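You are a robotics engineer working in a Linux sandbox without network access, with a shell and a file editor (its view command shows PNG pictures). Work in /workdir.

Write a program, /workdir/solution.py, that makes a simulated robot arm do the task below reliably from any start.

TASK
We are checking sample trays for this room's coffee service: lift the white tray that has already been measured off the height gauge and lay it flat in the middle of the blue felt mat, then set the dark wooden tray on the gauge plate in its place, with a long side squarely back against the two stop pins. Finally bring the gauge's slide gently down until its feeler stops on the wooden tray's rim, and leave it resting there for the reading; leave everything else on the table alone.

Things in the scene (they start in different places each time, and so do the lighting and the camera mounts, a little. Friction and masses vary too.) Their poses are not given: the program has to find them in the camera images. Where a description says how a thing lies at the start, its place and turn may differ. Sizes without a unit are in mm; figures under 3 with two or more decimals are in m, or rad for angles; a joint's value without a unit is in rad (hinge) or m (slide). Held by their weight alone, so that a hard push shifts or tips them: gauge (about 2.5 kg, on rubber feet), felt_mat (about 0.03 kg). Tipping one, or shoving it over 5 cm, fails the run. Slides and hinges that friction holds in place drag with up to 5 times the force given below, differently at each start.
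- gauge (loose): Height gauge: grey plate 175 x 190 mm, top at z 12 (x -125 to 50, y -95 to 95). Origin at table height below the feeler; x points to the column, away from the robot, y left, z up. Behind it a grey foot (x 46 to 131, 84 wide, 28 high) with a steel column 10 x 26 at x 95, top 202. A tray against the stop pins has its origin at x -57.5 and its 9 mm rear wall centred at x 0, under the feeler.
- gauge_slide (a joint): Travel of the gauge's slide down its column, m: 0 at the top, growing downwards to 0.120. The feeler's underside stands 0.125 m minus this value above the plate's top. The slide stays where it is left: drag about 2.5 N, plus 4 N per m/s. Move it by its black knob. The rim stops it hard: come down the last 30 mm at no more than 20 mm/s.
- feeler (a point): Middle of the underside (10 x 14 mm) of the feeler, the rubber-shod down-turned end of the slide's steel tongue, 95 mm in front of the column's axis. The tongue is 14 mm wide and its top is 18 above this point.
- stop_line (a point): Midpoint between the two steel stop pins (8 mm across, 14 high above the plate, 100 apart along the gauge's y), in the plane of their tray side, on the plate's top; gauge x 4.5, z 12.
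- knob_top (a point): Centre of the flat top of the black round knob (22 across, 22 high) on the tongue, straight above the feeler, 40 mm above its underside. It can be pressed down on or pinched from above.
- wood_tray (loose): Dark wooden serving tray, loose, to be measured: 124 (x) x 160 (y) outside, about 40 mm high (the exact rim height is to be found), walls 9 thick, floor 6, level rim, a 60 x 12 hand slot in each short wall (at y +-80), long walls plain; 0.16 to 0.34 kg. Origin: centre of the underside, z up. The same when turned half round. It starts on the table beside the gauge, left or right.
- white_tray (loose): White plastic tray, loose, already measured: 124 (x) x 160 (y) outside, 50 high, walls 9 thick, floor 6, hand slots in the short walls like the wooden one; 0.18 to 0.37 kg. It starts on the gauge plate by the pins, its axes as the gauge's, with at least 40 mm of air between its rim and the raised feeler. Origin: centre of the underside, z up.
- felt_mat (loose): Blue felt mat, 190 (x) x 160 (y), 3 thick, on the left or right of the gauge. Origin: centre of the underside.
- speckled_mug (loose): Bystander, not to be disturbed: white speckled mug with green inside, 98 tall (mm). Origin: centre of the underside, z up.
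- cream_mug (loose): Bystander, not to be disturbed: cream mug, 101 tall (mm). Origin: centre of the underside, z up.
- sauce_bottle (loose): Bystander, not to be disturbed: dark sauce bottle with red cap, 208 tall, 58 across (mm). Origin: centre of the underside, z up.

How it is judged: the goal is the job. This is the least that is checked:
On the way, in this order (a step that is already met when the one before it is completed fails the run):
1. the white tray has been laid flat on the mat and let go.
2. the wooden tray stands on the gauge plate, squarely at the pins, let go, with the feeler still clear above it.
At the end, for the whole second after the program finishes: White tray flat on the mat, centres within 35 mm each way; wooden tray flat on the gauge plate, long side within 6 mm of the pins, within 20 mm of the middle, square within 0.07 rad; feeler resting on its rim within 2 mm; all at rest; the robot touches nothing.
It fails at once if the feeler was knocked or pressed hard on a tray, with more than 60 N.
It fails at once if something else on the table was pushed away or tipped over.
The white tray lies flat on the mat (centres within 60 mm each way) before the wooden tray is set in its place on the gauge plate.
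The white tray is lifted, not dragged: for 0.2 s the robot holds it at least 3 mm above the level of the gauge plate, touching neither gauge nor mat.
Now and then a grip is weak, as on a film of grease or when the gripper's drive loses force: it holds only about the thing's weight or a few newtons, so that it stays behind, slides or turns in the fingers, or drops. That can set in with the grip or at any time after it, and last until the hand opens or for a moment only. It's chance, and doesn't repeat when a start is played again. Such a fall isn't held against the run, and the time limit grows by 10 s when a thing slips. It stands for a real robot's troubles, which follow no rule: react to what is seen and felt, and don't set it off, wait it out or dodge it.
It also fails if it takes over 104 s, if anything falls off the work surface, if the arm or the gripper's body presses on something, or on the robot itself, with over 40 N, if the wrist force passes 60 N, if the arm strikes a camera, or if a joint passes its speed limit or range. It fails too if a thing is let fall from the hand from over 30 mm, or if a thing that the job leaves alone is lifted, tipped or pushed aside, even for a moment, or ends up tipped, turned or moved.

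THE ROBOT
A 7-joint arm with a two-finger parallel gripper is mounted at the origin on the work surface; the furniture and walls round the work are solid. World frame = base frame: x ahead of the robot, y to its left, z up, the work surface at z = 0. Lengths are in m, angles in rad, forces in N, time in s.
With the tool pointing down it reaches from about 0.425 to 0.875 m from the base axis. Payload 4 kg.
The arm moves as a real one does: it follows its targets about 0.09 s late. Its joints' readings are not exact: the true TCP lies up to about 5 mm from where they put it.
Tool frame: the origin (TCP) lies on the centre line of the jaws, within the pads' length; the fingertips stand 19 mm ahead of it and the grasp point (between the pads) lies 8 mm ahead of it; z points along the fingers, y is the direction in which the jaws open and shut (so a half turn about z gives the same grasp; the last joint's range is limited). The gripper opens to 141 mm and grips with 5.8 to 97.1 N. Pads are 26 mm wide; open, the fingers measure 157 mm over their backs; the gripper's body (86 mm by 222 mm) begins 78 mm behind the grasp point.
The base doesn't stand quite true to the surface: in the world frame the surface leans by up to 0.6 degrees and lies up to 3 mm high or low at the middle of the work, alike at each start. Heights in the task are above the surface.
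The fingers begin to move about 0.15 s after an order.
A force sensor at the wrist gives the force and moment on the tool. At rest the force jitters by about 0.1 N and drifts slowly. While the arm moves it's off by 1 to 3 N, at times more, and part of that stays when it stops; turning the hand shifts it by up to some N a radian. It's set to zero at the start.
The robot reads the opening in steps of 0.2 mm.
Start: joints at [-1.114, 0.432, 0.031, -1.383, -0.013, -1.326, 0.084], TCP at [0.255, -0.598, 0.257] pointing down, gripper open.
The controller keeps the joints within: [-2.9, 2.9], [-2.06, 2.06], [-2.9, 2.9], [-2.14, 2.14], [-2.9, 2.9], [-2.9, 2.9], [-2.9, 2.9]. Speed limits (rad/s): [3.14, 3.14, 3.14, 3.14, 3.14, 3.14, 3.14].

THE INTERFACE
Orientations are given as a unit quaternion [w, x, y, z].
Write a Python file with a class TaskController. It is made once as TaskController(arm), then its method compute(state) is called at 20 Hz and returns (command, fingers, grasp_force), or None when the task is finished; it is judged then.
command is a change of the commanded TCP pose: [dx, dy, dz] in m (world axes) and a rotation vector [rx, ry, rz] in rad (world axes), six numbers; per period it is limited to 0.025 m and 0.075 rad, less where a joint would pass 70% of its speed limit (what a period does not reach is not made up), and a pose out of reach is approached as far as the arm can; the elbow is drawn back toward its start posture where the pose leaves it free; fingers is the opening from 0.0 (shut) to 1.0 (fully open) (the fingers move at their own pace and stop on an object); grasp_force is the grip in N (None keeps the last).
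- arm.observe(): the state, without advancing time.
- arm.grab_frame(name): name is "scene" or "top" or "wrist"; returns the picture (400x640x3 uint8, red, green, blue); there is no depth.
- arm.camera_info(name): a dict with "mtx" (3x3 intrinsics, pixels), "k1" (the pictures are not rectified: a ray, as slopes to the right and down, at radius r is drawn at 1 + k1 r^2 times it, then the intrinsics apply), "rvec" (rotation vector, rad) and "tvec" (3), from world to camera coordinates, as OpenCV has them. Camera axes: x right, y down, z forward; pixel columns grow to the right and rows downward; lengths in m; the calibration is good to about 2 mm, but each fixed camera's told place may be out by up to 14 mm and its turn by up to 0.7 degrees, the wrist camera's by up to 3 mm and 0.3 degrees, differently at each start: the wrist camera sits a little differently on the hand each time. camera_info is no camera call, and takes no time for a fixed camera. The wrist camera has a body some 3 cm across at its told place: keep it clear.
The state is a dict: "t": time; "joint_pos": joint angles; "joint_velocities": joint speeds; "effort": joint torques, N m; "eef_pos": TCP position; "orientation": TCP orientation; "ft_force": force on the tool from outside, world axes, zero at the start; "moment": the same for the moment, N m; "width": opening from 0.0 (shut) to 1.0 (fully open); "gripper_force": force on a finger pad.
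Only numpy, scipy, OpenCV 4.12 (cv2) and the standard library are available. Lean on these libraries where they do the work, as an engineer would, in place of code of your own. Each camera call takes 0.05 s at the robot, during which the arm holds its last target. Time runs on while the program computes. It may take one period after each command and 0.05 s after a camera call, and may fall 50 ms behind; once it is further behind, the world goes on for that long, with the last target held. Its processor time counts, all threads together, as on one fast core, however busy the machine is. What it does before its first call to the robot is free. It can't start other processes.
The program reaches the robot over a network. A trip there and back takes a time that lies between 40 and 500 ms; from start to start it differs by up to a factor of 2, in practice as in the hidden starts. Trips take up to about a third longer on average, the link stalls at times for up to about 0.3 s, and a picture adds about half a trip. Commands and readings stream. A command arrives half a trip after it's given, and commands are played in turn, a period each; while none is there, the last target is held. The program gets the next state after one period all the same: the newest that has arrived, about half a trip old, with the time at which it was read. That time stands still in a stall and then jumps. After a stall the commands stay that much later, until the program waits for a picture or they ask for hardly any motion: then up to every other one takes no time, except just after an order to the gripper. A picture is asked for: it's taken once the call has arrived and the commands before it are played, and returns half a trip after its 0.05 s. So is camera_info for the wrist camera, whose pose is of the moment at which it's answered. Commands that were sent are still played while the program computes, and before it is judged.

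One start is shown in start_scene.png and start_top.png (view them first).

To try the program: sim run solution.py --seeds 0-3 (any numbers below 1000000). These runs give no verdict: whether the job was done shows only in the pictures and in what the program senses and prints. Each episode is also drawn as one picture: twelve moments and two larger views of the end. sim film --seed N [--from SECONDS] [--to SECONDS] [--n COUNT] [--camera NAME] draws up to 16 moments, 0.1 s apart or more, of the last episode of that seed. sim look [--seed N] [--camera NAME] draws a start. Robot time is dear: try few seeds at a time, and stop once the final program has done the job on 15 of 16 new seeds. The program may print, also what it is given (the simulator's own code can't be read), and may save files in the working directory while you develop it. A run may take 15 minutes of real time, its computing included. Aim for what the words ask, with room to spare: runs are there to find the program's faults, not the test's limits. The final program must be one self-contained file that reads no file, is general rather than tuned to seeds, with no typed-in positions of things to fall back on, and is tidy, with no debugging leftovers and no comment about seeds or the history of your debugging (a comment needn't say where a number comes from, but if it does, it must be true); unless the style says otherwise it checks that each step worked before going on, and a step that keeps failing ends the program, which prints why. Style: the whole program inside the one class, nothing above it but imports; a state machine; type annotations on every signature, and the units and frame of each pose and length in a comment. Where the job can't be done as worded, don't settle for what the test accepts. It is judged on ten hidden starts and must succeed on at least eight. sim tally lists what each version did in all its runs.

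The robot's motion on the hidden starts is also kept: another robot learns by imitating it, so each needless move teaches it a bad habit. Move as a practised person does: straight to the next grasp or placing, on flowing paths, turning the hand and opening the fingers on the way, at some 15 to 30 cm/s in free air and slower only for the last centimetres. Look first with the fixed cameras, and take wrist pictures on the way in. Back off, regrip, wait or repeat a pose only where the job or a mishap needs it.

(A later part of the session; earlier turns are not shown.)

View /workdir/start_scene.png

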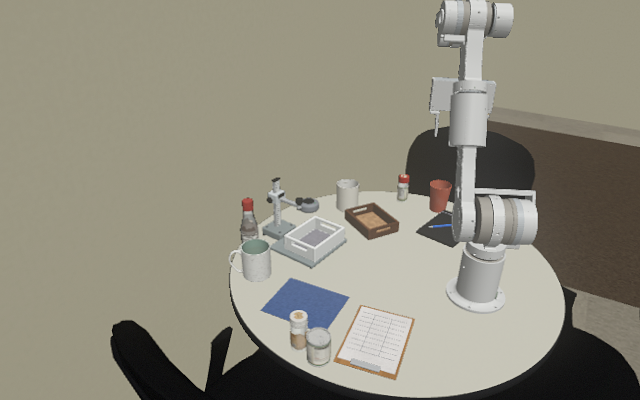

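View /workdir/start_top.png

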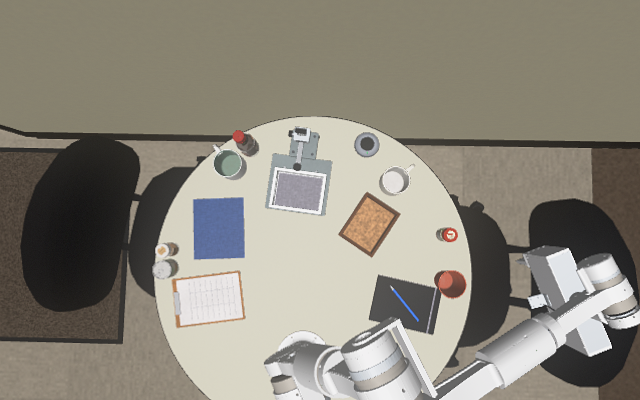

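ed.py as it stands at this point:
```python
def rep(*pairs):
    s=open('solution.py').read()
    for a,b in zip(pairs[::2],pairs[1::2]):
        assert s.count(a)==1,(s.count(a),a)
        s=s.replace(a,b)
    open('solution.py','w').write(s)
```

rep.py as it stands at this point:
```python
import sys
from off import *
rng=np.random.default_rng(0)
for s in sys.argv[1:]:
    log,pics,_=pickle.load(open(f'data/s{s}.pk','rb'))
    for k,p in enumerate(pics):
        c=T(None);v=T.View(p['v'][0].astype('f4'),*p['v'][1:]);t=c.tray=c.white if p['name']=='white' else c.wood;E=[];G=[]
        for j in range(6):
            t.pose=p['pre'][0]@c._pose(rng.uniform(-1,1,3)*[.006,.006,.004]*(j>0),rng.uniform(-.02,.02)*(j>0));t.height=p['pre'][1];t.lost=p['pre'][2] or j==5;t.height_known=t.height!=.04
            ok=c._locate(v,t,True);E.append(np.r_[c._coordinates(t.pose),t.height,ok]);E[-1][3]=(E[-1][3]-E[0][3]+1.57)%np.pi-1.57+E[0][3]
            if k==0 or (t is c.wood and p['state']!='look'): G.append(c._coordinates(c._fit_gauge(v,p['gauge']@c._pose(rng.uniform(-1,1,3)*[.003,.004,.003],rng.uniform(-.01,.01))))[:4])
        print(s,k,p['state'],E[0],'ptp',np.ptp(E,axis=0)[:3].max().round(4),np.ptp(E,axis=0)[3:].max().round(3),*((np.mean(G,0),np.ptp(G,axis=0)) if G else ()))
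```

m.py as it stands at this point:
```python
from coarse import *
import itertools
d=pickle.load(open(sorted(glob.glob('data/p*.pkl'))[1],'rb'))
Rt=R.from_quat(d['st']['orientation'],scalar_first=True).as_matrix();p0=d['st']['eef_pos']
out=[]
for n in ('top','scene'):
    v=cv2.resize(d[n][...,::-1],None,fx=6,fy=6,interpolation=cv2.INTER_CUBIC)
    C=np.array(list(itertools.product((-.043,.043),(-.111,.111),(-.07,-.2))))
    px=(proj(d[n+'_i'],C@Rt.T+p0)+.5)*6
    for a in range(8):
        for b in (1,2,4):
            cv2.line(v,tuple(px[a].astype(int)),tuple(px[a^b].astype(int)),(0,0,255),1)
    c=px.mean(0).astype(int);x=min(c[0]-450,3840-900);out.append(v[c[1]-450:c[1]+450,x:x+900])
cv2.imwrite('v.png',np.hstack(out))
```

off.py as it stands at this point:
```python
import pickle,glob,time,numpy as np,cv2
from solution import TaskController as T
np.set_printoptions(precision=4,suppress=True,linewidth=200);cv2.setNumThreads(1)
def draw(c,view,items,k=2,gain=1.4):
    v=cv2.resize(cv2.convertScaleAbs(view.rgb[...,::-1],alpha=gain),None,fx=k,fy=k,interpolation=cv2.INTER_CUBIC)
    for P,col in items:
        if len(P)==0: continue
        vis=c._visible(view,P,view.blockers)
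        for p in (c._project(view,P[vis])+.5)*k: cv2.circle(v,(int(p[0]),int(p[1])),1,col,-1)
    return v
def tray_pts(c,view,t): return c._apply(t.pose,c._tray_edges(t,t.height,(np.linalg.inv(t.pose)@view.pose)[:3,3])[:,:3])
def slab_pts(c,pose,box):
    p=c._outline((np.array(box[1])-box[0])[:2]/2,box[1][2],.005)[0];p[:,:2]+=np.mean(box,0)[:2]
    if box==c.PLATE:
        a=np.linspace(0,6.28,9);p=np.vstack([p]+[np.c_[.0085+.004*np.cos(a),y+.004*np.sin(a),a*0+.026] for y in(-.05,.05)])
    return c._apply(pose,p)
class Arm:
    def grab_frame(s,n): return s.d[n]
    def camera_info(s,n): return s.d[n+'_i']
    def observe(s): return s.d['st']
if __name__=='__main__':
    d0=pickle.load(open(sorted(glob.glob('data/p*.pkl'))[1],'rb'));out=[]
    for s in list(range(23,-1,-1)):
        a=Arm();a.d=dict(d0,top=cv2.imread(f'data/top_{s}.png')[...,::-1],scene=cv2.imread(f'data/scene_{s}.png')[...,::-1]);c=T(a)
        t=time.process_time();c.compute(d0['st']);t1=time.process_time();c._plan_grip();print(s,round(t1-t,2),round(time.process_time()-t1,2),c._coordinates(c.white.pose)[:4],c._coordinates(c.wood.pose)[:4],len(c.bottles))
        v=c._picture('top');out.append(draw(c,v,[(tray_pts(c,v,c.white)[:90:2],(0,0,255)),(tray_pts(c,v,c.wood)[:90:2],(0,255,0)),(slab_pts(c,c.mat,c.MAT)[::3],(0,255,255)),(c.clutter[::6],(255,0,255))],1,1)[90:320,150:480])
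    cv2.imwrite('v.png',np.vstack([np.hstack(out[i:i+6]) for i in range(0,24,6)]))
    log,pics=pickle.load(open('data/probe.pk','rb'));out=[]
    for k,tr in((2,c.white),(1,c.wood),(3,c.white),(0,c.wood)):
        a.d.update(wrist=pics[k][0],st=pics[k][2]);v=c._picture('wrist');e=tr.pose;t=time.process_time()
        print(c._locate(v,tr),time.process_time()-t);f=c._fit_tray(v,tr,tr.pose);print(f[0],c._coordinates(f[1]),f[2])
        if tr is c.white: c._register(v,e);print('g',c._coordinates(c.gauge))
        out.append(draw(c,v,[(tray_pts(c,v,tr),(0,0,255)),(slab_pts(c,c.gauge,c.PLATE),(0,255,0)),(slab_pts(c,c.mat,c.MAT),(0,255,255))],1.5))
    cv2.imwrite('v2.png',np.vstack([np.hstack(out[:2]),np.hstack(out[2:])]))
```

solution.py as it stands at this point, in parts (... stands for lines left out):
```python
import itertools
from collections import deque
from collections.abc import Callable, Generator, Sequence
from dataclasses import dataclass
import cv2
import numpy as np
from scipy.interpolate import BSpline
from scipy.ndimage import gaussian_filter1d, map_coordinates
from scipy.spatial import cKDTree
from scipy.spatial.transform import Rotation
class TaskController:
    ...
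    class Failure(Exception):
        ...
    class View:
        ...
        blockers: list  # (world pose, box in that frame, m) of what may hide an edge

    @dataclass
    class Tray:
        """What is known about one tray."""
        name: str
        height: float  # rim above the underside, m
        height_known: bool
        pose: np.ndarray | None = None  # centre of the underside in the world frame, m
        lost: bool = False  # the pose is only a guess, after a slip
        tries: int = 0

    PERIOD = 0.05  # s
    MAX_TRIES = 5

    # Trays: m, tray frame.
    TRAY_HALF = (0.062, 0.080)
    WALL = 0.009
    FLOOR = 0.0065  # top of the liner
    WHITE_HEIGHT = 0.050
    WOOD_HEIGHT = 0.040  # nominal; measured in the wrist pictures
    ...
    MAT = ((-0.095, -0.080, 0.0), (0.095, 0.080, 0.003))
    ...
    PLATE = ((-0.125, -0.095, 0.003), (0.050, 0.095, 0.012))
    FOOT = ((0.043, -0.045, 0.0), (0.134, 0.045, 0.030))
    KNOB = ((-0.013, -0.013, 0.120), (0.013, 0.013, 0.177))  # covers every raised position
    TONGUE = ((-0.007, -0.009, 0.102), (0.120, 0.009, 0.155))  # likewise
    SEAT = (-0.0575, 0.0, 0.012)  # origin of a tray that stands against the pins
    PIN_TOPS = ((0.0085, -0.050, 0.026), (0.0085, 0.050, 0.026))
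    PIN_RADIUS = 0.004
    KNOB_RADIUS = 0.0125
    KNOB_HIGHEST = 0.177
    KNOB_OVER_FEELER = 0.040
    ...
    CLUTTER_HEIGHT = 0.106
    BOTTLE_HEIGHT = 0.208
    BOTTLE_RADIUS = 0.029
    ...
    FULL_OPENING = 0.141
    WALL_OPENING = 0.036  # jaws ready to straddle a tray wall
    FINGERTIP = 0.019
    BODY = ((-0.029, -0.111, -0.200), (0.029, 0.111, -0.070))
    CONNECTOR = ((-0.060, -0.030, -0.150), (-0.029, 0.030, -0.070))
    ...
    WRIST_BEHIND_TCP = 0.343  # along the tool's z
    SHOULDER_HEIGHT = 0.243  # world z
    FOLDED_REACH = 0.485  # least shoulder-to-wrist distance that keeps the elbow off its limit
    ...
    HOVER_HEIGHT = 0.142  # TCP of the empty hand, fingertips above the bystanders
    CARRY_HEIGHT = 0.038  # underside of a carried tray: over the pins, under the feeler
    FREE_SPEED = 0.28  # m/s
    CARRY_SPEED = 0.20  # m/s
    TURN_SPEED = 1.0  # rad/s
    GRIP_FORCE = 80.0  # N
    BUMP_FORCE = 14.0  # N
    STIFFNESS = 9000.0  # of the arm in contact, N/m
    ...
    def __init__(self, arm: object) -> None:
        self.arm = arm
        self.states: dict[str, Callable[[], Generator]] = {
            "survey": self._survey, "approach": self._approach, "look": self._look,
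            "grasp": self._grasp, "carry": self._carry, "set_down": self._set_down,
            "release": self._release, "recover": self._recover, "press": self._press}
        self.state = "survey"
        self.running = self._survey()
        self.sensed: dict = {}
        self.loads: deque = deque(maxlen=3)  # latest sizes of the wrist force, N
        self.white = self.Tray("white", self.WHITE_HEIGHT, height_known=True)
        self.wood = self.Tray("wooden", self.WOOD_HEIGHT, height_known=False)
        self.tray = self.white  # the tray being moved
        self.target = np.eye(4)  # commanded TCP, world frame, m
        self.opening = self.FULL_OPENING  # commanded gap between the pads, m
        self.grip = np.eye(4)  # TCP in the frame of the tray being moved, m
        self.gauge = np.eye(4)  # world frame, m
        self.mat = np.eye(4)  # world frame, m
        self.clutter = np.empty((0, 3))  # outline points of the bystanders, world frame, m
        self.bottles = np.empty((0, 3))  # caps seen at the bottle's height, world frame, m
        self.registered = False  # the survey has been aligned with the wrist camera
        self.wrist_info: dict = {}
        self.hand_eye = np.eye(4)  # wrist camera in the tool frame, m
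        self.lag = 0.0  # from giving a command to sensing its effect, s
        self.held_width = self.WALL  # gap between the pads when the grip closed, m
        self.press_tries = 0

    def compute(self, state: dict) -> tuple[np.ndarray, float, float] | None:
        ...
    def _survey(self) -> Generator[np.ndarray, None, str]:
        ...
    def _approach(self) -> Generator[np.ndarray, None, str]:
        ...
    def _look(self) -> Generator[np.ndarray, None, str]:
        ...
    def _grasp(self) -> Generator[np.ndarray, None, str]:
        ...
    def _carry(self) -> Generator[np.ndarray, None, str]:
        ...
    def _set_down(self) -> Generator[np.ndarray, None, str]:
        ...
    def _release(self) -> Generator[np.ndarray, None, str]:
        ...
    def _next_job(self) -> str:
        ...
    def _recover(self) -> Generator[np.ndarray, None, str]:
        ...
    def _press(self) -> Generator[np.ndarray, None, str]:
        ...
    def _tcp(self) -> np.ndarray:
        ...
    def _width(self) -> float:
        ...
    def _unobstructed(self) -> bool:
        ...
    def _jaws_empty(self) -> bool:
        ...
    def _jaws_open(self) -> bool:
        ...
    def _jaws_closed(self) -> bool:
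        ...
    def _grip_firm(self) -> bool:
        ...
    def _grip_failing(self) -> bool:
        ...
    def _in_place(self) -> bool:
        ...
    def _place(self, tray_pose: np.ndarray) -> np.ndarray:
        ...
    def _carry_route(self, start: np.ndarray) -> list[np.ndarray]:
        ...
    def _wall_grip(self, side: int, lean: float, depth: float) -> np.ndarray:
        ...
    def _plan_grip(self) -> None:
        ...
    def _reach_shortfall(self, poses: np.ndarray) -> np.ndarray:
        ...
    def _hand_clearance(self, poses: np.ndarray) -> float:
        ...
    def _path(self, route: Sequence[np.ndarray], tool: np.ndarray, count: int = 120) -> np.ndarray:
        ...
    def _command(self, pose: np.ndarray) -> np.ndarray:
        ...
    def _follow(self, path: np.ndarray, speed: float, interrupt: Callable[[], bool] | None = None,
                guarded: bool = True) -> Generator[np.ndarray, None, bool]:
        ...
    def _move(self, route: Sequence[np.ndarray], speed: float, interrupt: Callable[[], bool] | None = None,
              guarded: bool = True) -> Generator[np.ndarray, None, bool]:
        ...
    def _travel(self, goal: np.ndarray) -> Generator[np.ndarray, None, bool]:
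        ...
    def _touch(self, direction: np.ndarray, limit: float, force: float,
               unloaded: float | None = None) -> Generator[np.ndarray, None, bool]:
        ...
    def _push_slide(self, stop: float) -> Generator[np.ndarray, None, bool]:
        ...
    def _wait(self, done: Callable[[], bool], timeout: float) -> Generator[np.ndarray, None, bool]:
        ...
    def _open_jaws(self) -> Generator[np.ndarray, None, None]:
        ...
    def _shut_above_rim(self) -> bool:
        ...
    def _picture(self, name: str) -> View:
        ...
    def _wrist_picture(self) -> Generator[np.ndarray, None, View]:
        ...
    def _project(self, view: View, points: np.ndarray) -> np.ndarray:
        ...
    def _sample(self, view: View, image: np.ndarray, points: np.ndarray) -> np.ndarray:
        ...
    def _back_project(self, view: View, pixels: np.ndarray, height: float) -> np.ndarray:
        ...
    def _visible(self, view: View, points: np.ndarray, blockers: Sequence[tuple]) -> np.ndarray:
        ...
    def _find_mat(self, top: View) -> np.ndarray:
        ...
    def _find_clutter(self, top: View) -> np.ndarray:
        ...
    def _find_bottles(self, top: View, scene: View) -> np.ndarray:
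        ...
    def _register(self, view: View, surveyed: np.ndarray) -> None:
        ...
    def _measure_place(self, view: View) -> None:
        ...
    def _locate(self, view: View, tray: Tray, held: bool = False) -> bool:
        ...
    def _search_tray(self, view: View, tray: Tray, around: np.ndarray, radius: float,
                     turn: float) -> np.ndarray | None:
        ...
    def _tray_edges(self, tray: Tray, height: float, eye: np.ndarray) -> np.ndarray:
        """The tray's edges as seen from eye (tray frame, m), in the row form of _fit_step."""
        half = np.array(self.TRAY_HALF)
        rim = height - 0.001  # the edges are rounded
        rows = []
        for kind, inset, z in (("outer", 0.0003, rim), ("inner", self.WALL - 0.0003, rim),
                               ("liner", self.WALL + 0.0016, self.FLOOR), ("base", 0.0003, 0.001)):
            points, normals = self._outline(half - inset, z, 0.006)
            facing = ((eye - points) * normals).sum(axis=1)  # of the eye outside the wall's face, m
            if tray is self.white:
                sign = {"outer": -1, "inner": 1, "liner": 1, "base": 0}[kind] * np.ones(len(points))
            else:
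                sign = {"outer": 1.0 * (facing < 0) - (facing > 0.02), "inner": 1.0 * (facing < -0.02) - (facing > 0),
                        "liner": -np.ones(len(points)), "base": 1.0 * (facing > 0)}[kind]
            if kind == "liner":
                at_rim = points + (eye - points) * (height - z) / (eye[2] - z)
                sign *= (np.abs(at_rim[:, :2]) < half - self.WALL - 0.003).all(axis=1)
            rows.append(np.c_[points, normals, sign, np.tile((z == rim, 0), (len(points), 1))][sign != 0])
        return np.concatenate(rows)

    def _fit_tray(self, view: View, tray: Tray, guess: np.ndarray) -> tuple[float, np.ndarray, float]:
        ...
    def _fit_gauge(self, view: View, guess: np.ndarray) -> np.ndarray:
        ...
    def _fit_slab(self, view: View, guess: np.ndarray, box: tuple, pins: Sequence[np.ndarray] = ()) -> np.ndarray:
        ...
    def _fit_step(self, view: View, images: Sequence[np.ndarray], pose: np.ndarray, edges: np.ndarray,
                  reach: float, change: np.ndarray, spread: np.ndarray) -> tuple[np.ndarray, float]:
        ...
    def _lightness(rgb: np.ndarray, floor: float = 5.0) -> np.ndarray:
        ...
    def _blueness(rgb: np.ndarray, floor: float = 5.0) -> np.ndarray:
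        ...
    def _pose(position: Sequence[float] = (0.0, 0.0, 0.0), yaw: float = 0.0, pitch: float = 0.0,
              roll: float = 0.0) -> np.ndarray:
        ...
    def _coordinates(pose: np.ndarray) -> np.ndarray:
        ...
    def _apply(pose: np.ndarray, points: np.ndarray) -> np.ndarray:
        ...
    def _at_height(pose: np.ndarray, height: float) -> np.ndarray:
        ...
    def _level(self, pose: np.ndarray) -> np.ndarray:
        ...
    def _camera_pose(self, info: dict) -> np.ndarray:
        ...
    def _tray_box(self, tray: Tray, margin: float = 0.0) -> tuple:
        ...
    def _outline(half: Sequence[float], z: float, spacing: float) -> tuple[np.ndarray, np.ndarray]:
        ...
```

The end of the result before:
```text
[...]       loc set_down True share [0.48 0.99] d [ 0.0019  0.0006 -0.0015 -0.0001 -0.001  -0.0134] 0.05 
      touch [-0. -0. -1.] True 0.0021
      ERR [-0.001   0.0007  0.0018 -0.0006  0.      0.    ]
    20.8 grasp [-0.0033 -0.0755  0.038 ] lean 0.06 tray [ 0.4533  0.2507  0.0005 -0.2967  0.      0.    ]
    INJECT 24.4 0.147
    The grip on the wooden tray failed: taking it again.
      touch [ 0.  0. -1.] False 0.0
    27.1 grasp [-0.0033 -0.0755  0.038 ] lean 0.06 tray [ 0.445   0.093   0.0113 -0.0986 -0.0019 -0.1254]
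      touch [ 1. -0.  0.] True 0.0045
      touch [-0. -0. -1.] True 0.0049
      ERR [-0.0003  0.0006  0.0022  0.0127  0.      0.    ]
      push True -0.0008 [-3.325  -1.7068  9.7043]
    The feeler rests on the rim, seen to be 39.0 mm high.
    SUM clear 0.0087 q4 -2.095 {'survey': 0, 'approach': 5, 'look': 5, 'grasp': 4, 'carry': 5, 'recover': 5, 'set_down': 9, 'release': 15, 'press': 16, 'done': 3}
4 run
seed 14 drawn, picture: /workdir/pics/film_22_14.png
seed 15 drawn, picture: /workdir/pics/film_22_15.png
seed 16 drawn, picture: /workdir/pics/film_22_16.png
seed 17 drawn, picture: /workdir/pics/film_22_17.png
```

```bash
cd /workdir; python3 - <<'E'
from ed import rep
rep('self.WALL + 0.0016,','self.WALL + tray.border,','''        height_known: bool
''','''        height_known: bool
        border: float  # bare floor that shows between wall and liner, m
''','height_known=True)','height_known=True, border=0.0016)','height_known=False)','height_known=False, border=0.001)')
E
for s in $(seq 100 199); do f=$(sim look --seed $s --camera top | awk '{print $2}'); cp $f data/top_$s.png; done
cat > stress.py <<'E'
from off import *
from scipy.spatial import cKDTree
d0=pickle.load(open(sorted(glob.glob('data/p*.pkl'))[1],'rb'));rows=[];ims=[]
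for s in list(range(24))+list(range(100,200)):
    a=Arm();a.d=dict(d0,top=cv2.imread(f'data/top_{s}.png')[...,::-1]);c=T(a)
    if c.compute(d0['st']) is None: print(s,'FAIL');continue
    sh=c._pose((-.02,-.02,0));c.white.pose=sh@c.white.pose;c.wood.pose=sh@c.wood.pose;c.mat=sh@c.mat;c.gauge=sh@c.gauge;c.clutter+=sh[:3,3];c.bottles+=sh[:3,3]
    if not(.39<c.white.pose[0,3]<.56 and abs(c.white.pose[1,3])<.12 and c.wood.pose[1,3]*c.mat[1,3]<0 and .33<c.wood.pose[0,3]<.5 and abs(c.wood.pose[1,3])<.4): print(s,'ODD',c.white.pose[:2,3],c.wood.pose[:2,3])
    r=[s];v=c._picture('top');v.pose=sh@v.pose;it=[];K=cKDTree(c.clutter[:,:2])
    for t in(c.white,c.wood):
        c.tray=t;c._plan_grip();P=c._path(c._carry_route(t.pose),c.grip);e=np.array([t.pose@c.grip,c._place(t.pose)@c.grip]);c.target=e[1]
        B=c._apply(e,c._outline(c.BODY[1][:2],-.07,.01)[0]).reshape(-1,3);S=c._apply(P[::10]@np.linalg.inv(c.grip),c._outline(c.TRAY_HALF,.05,.03)[0]).reshape(-1,3)
        r+=[c._reach_shortfall(np.r_[P,e]).max(),c._hand_clearance(np.r_[P,e]),K.query(B[:,:2])[0].min(),B[:,2].min(),K.query(S[:,:2])[0].min()]
        it+=[(B,(0,0,255)),(S,(0,200,0))]
    rows.append(r);im=draw(c,v,it,1.5,1)[130:470,190:760].copy();cv2.putText(im,str(s),(5,20),0,.7,(255,0,255),2);ims.append(im)
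R=np.array(rows);print(R.min(0),R.max(0),sep='\n')
bad=(R[:,[1,6]].max(1)>.003)|(R[:,[2,7]].min(1)<.005)|((R[:,8]<.012)&(R[:,9]<.11))|(R[:,[5,10]].min(1)<.008)
print(R[bad]);o=[ims[i] for i in np.flatnonzero(bad)][:15];o+=[o[0]*0]*(-len(o)%3)
cv2.imwrite('v.png',np.vstack([np.hstack(o[i:i+3]) for i in range(0,len(o),3)]))
E
OPENBLAS_NUM_THREADS=1 python3 stress.py
```

View /workdir/v.png

```text
109 ODD [ 0.3845 -0.1038] [ 0.3873 -0.3418]
196 ODD [ 0.3892 -0.1393] [0.3698 0.1534]
[ 0.     -0.0823  0.0035  0.0001  0.1121  0.0001 -0.0965 -0.0128  0.0001  0.0991  0.0003]
[199.       0.0059   0.016    0.0779   0.122    0.0745   0.0097   0.016    0.0745   0.112    0.0529]
[[  0.      -0.0217   0.016    0.001    0.122    0.0014  -0.002    0.0086   0.0157   0.1049   0.0286]
 [  3.      -0.004    0.0122   0.0014   0.1201   0.0549  -0.0077   0.0112   0.0005   0.1094   0.0051]
 [  4.      -0.0135   0.0122   0.0011   0.1201   0.0509  -0.0024   0.0116   0.0226   0.1071   0.0055]
 [  5.      -0.0356   0.016    0.0025   0.122    0.0008  -0.0485   0.016    0.0013   0.112    0.0004]
 [  6.      -0.0342   0.016    0.0008   0.122    0.0276  -0.0395   0.016    0.0006   0.112    0.0006]
 [ 10.      -0.0153   0.016    0.0015   0.122    0.0419  -0.008    0.016    0.0351   0.109    0.0006]
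 [ 12.      -0.0136   0.016    0.0012   0.122    0.0436  -0.0965   0.0036   0.0003   0.112    0.0009]
 [ 13.      -0.0254   0.016    0.0039   0.122    0.0421  -0.0088   0.016    0.0015   0.112    0.0051]
 [ 15.      -0.0482   0.016    0.001    0.122    0.0333  -0.0033   0.0109   0.0436   0.1049   0.0007]
 [ 19.      -0.019    0.016    0.0006   0.122    0.0276  -0.0376   0.0144   0.001    0.112    0.0006]
 [ 20.      -0.0135   0.0122   0.0479   0.1201   0.0115  -0.0284   0.016    0.0011   0.112    0.0028]
 [ 21.      -0.0137   0.016    0.0006   0.122    0.0201   0.001    0.0112   0.0008   0.1094   0.0116]
 [ 22.      -0.0036   0.016    0.0008   0.122    0.0254  -0.0088   0.0109   0.0683   0.1049   0.0022]
 [ 23.      -0.0044   0.0118   0.0015   0.1154   0.0674  -0.003    0.016    0.001    0.112    0.0038]
 [100.      -0.0275   0.0136   0.0002   0.122    0.0013  -0.0037   0.0112   0.0009   0.1094   0.0016]
 [101.      -0.01     0.0121   0.0025   0.1179   0.0464   0.0055   0.0112   0.0126   0.1094   0.0155]
 [103.       0.0006   0.0115   0.0007   0.1154   0.0012   0.001    0.0112   0.0022   0.1094   0.0101]
 [106.      -0.0009   0.0121   0.038    0.1179   0.0048  -0.0238   0.016    0.0006   0.112    0.0085]
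 [107.      -0.0055   0.016    0.0006   0.122    0.0348  -0.005    0.0116   0.0571   0.1071   0.0008]
 [108.      -0.0536   0.016    0.0007   0.122    0.0014  -0.0197   0.016    0.0024   0.109    0.0167]
 [109.       0.0023   0.0108   0.049    0.1121   0.0515   0.0003   0.0112   0.0006   0.1094   0.0145]
 [110.      -0.0015   0.016    0.0351   0.122    0.0004  -0.008    0.016    0.001    0.112    0.0005]
 [112.      -0.0118   0.0108   0.0029   0.1121   0.0489  -0.0095   0.0119   0.0004   0.112    0.0019]
 [113.      -0.0823   0.016    0.0004   0.122    0.0001  -0.077    0.016    0.0031   0.112    0.0008]
 [114.      -0.0577   0.016    0.0012   0.122    0.0003  -0.0155   0.016    0.0005   0.112    0.0015]
 [116.      -0.0212   0.016    0.0005   0.122    0.002   -0.0083   0.0119   0.0016   0.112    0.0167]
 [118.      -0.0009   0.016    0.0009   0.122    0.037   -0.0105   0.0116   0.0501   0.1071   0.0006]
 [119.      -0.0062   0.0121   0.0014   0.1179   0.0387   0.0032   0.0101   0.0014   0.1061   0.028 ]
 [120.      -0.0096   0.016    0.072    0.122    0.0069  -0.0022   0.016    0.0008   0.112    0.0029]
 [121.      -0.0089   0.016    0.0016   0.122    0.0215   0.0097   0.0101   0.0011   0.1061   0.0274]
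 [122.      -0.0437   0.016    0.0025   0.122    0.0054  -0.0125   0.016    0.0234   0.109    0.0008]
 [123.      -0.0115   0.016    0.0016   0.122    0.0558  -0.0447   0.016    0.0002   0.112    0.0005]
 [124.      -0.0387   0.016    0.0008   0.122    0.0398   0.0094   0.0101   0.0013   0.1061   0.0013]
 [125.      -0.0188   0.016    0.0008   0.122    0.0003  -0.0338   0.016    0.0307   0.109    0.0078]
 [128.      -0.0448   0.016    0.0241   0.122    0.0174  -0.0042   0.016    0.0231   0.109    0.0007]
 [130.      -0.0153   0.016    0.0005   0.122    0.0477  -0.0105   0.016    0.0004   0.112    0.0014]
 [131.      -0.007    0.0121   0.0562   0.1179   0.0005  -0.0044   0.0119   0.0011   0.112    0.0286]
 [132.      -0.0095   0.016    0.0031   0.122    0.0241   0.0016   0.0117   0.0014   0.112    0.0011]
 [134.      -0.0137   0.016    0.001    0.122    0.0119  -0.0109   0.016    0.001    0.112    0.0071]
 [135.      -0.0422   0.016    0.001    0.122    0.0045  -0.0088   0.01     0.0109   0.1024   0.0128]
 [137.      -0.0005   0.0122   0.0537   0.1201   0.06     0.0015   0.0101   0.0013   0.1061   0.0191]
 [138.      -0.0042   0.0118   0.0013   0.1154   0.0607  -0.0075   0.0118   0.0004   0.1119   0.0012]
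 [139.      -0.004    0.0121   0.0005   0.1179   0.0409   0.0016   0.0101   0.002    0.1061   0.0012]
 [140.      -0.0026   0.0121   0.0653   0.1179   0.0022  -0.0176   0.016    0.021    0.109    0.026 ]
 [141.      -0.0037   0.0118   0.0009   0.1154   0.0435   0.0004  -0.006    0.0665   0.0991   0.0256]
 [142.       0.0059   0.0105   0.0069   0.1121   0.0571  -0.0013   0.0112   0.0018   0.1094   0.0149]
 [143.      -0.0442   0.016    0.0025   0.122    0.0142  -0.0299   0.016    0.0011   0.112    0.001 ]
 [145.      -0.0197   0.016    0.0324   0.122    0.0016   0.0003   0.016    0.0001   0.112    0.0009]
 [146.      -0.0144   0.016    0.001    0.122    0.0528  -0.0077   0.0119   0.0009   0.112    0.0012]
 [150.       0.0051   0.0103   0.0006   0.122    0.0025  -0.0576   0.016    0.0008   0.112    0.003 ]
 [151.      -0.0029   0.0122   0.0345   0.1201   0.0022  -0.0108   0.0065   0.0037   0.112    0.0016]
 [152.      -0.0092   0.016    0.0213   0.122    0.0347   0.0002   0.016    0.0404   0.109    0.001 ]
 [153.      -0.0094   0.0108   0.0684   0.1121   0.0498  -0.0069   0.0101   0.0007   0.1061   0.0251]
 [154.      -0.0159   0.0122   0.0034   0.1201   0.0616  -0.0055   0.016    0.0009   0.112    0.0059]
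 [155.      -0.0405   0.016    0.0002   0.122    0.0226  -0.0035   0.01     0.0604   0.1024   0.0012]
 [156.      -0.0058   0.0118   0.0004   0.1154   0.0339   0.001    0.01     0.0454   0.1024   0.0005]
 [157.      -0.0448   0.016    0.0001   0.122    0.0004   0.0005   0.0138   0.0021   0.109    0.0008]
 [158.      -0.009    0.016    0.0019   0.122    0.0216   0.001    0.016    0.0018   0.112    0.0006]
 [159.       0.0042   0.0035   0.0002   0.1201   0.001    0.0002   0.0116   0.0003   0.1071   0.0003]
 [161.      -0.0504   0.016    0.0009   0.122    0.0444  -0.0034   0.01     0.0684   0.1024   0.0014]
 [162.      -0.0216   0.016    0.0007   0.122    0.0044   0.0005   0.0112   0.0004   0.1094   0.0013]
 [163.       0.0048   0.0108   0.0006   0.1121   0.046   -0.0066   0.0084   0.0212   0.0991   0.0321]
 [164.      -0.0101   0.016    0.004    0.122    0.0395  -0.0047   0.0088   0.0268   0.109    0.0013]
 [167.      -0.0051   0.0118   0.0752   0.1154   0.0005  -0.0341  -0.0119   0.0018   0.0991   0.0529]
 [168.      -0.0005   0.0122   0.0564   0.1201   0.0011  -0.0624   0.016    0.0012   0.112    0.0135]
 [169.      -0.0256   0.016    0.0135   0.122    0.0489   0.0003   0.016    0.0374   0.109    0.0003]
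 [170.      -0.0265   0.016    0.0462   0.122    0.0018  -0.0046   0.0116   0.0032   0.1071   0.0288]
 [173.       0.0031   0.0108   0.0573   0.1121   0.0528  -0.0055   0.0112   0.0001   0.1094   0.0027]
 [174.      -0.003    0.0122   0.0006   0.1201   0.0339  -0.002    0.016    0.0009   0.112    0.0009]
 [175.      -0.0098   0.0122   0.0007   0.1201   0.0068  -0.0028   0.0118   0.0128   0.1119   0.0469]
 [176.      -0.0787   0.016    0.0023   0.122    0.0136  -0.0383   0.016    0.0011   0.109    0.0013]
 [177.      -0.0419   0.016    0.001    0.122    0.0099  -0.0472   0.016    0.0013   0.112    0.0008]
 [178.      -0.0087   0.0122   0.0022   0.1201   0.0581  -0.0001   0.0116   0.058    0.1071   0.0045]
 [179.      -0.0323   0.016    0.0011   0.122    0.0104  -0.0237   0.016    0.0267   0.109    0.0011]
 [180.      -0.0004   0.0121   0.0393   0.1179   0.0009  -0.0723   0.016    0.0011   0.112    0.0141]
 [182.      -0.0315   0.016    0.0006   0.122    0.0009   0.0006   0.0118   0.0009   0.1119   0.0014]
 [183.      -0.0083   0.0108   0.0311   0.1121   0.0014  -0.0473   0.0083   0.0008   0.109    0.0117]
 [184.      -0.0017   0.0108   0.0779   0.1121   0.0582  -0.0008   0.0101   0.0004   0.1061   0.0261]
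 [185.      -0.0025   0.0122   0.001    0.1201   0.0542  -0.0079   0.016    0.0153   0.109    0.0072]
 [186.      -0.013    0.0122   0.013    0.1201   0.0445  -0.0045   0.0119   0.0009   0.112    0.0017]
 [187.      -0.0766   0.016    0.0008   0.122    0.0136  -0.0727   0.016    0.0017   0.112    0.0005]
 [189.      -0.0094   0.0122   0.0562   0.1201   0.001   -0.0637   0.016    0.0269   0.109    0.0329]
 [191.      -0.0132   0.0122   0.0272   0.1201   0.001   -0.0077   0.0116   0.0151   0.1071   0.0008]
 [192.      -0.0074   0.0122   0.0007   0.1201   0.0006  -0.0294   0.016    0.0009   0.112    0.0009]
 [193.      -0.0072   0.0108   0.0121   0.1121   0.0057  -0.0373   0.016    0.0013   0.112    0.0014]
 [194.       0.0008   0.016    0.0009   0.122    0.0003  -0.0161   0.0119   0.0034   0.112    0.0121]
 [195.      -0.0351   0.016    0.0013   0.122    0.0179   0.0002   0.016    0.0353   0.109    0.0003]
 [196.      -0.0099   0.0122   0.0008   0.1201   0.0342   0.0005  -0.0128   0.001    0.1119   0.0313]
 [198.      -0.0502   0.016    0.0015   0.122    0.0292  -0.0032   0.0084   0.0426   0.0991   0.0006]
 [199.      -0.0038   0.016    0.0005   0.122    0.0543  -0.0004   0.016    0.0588   0.109    0.0039]]
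```

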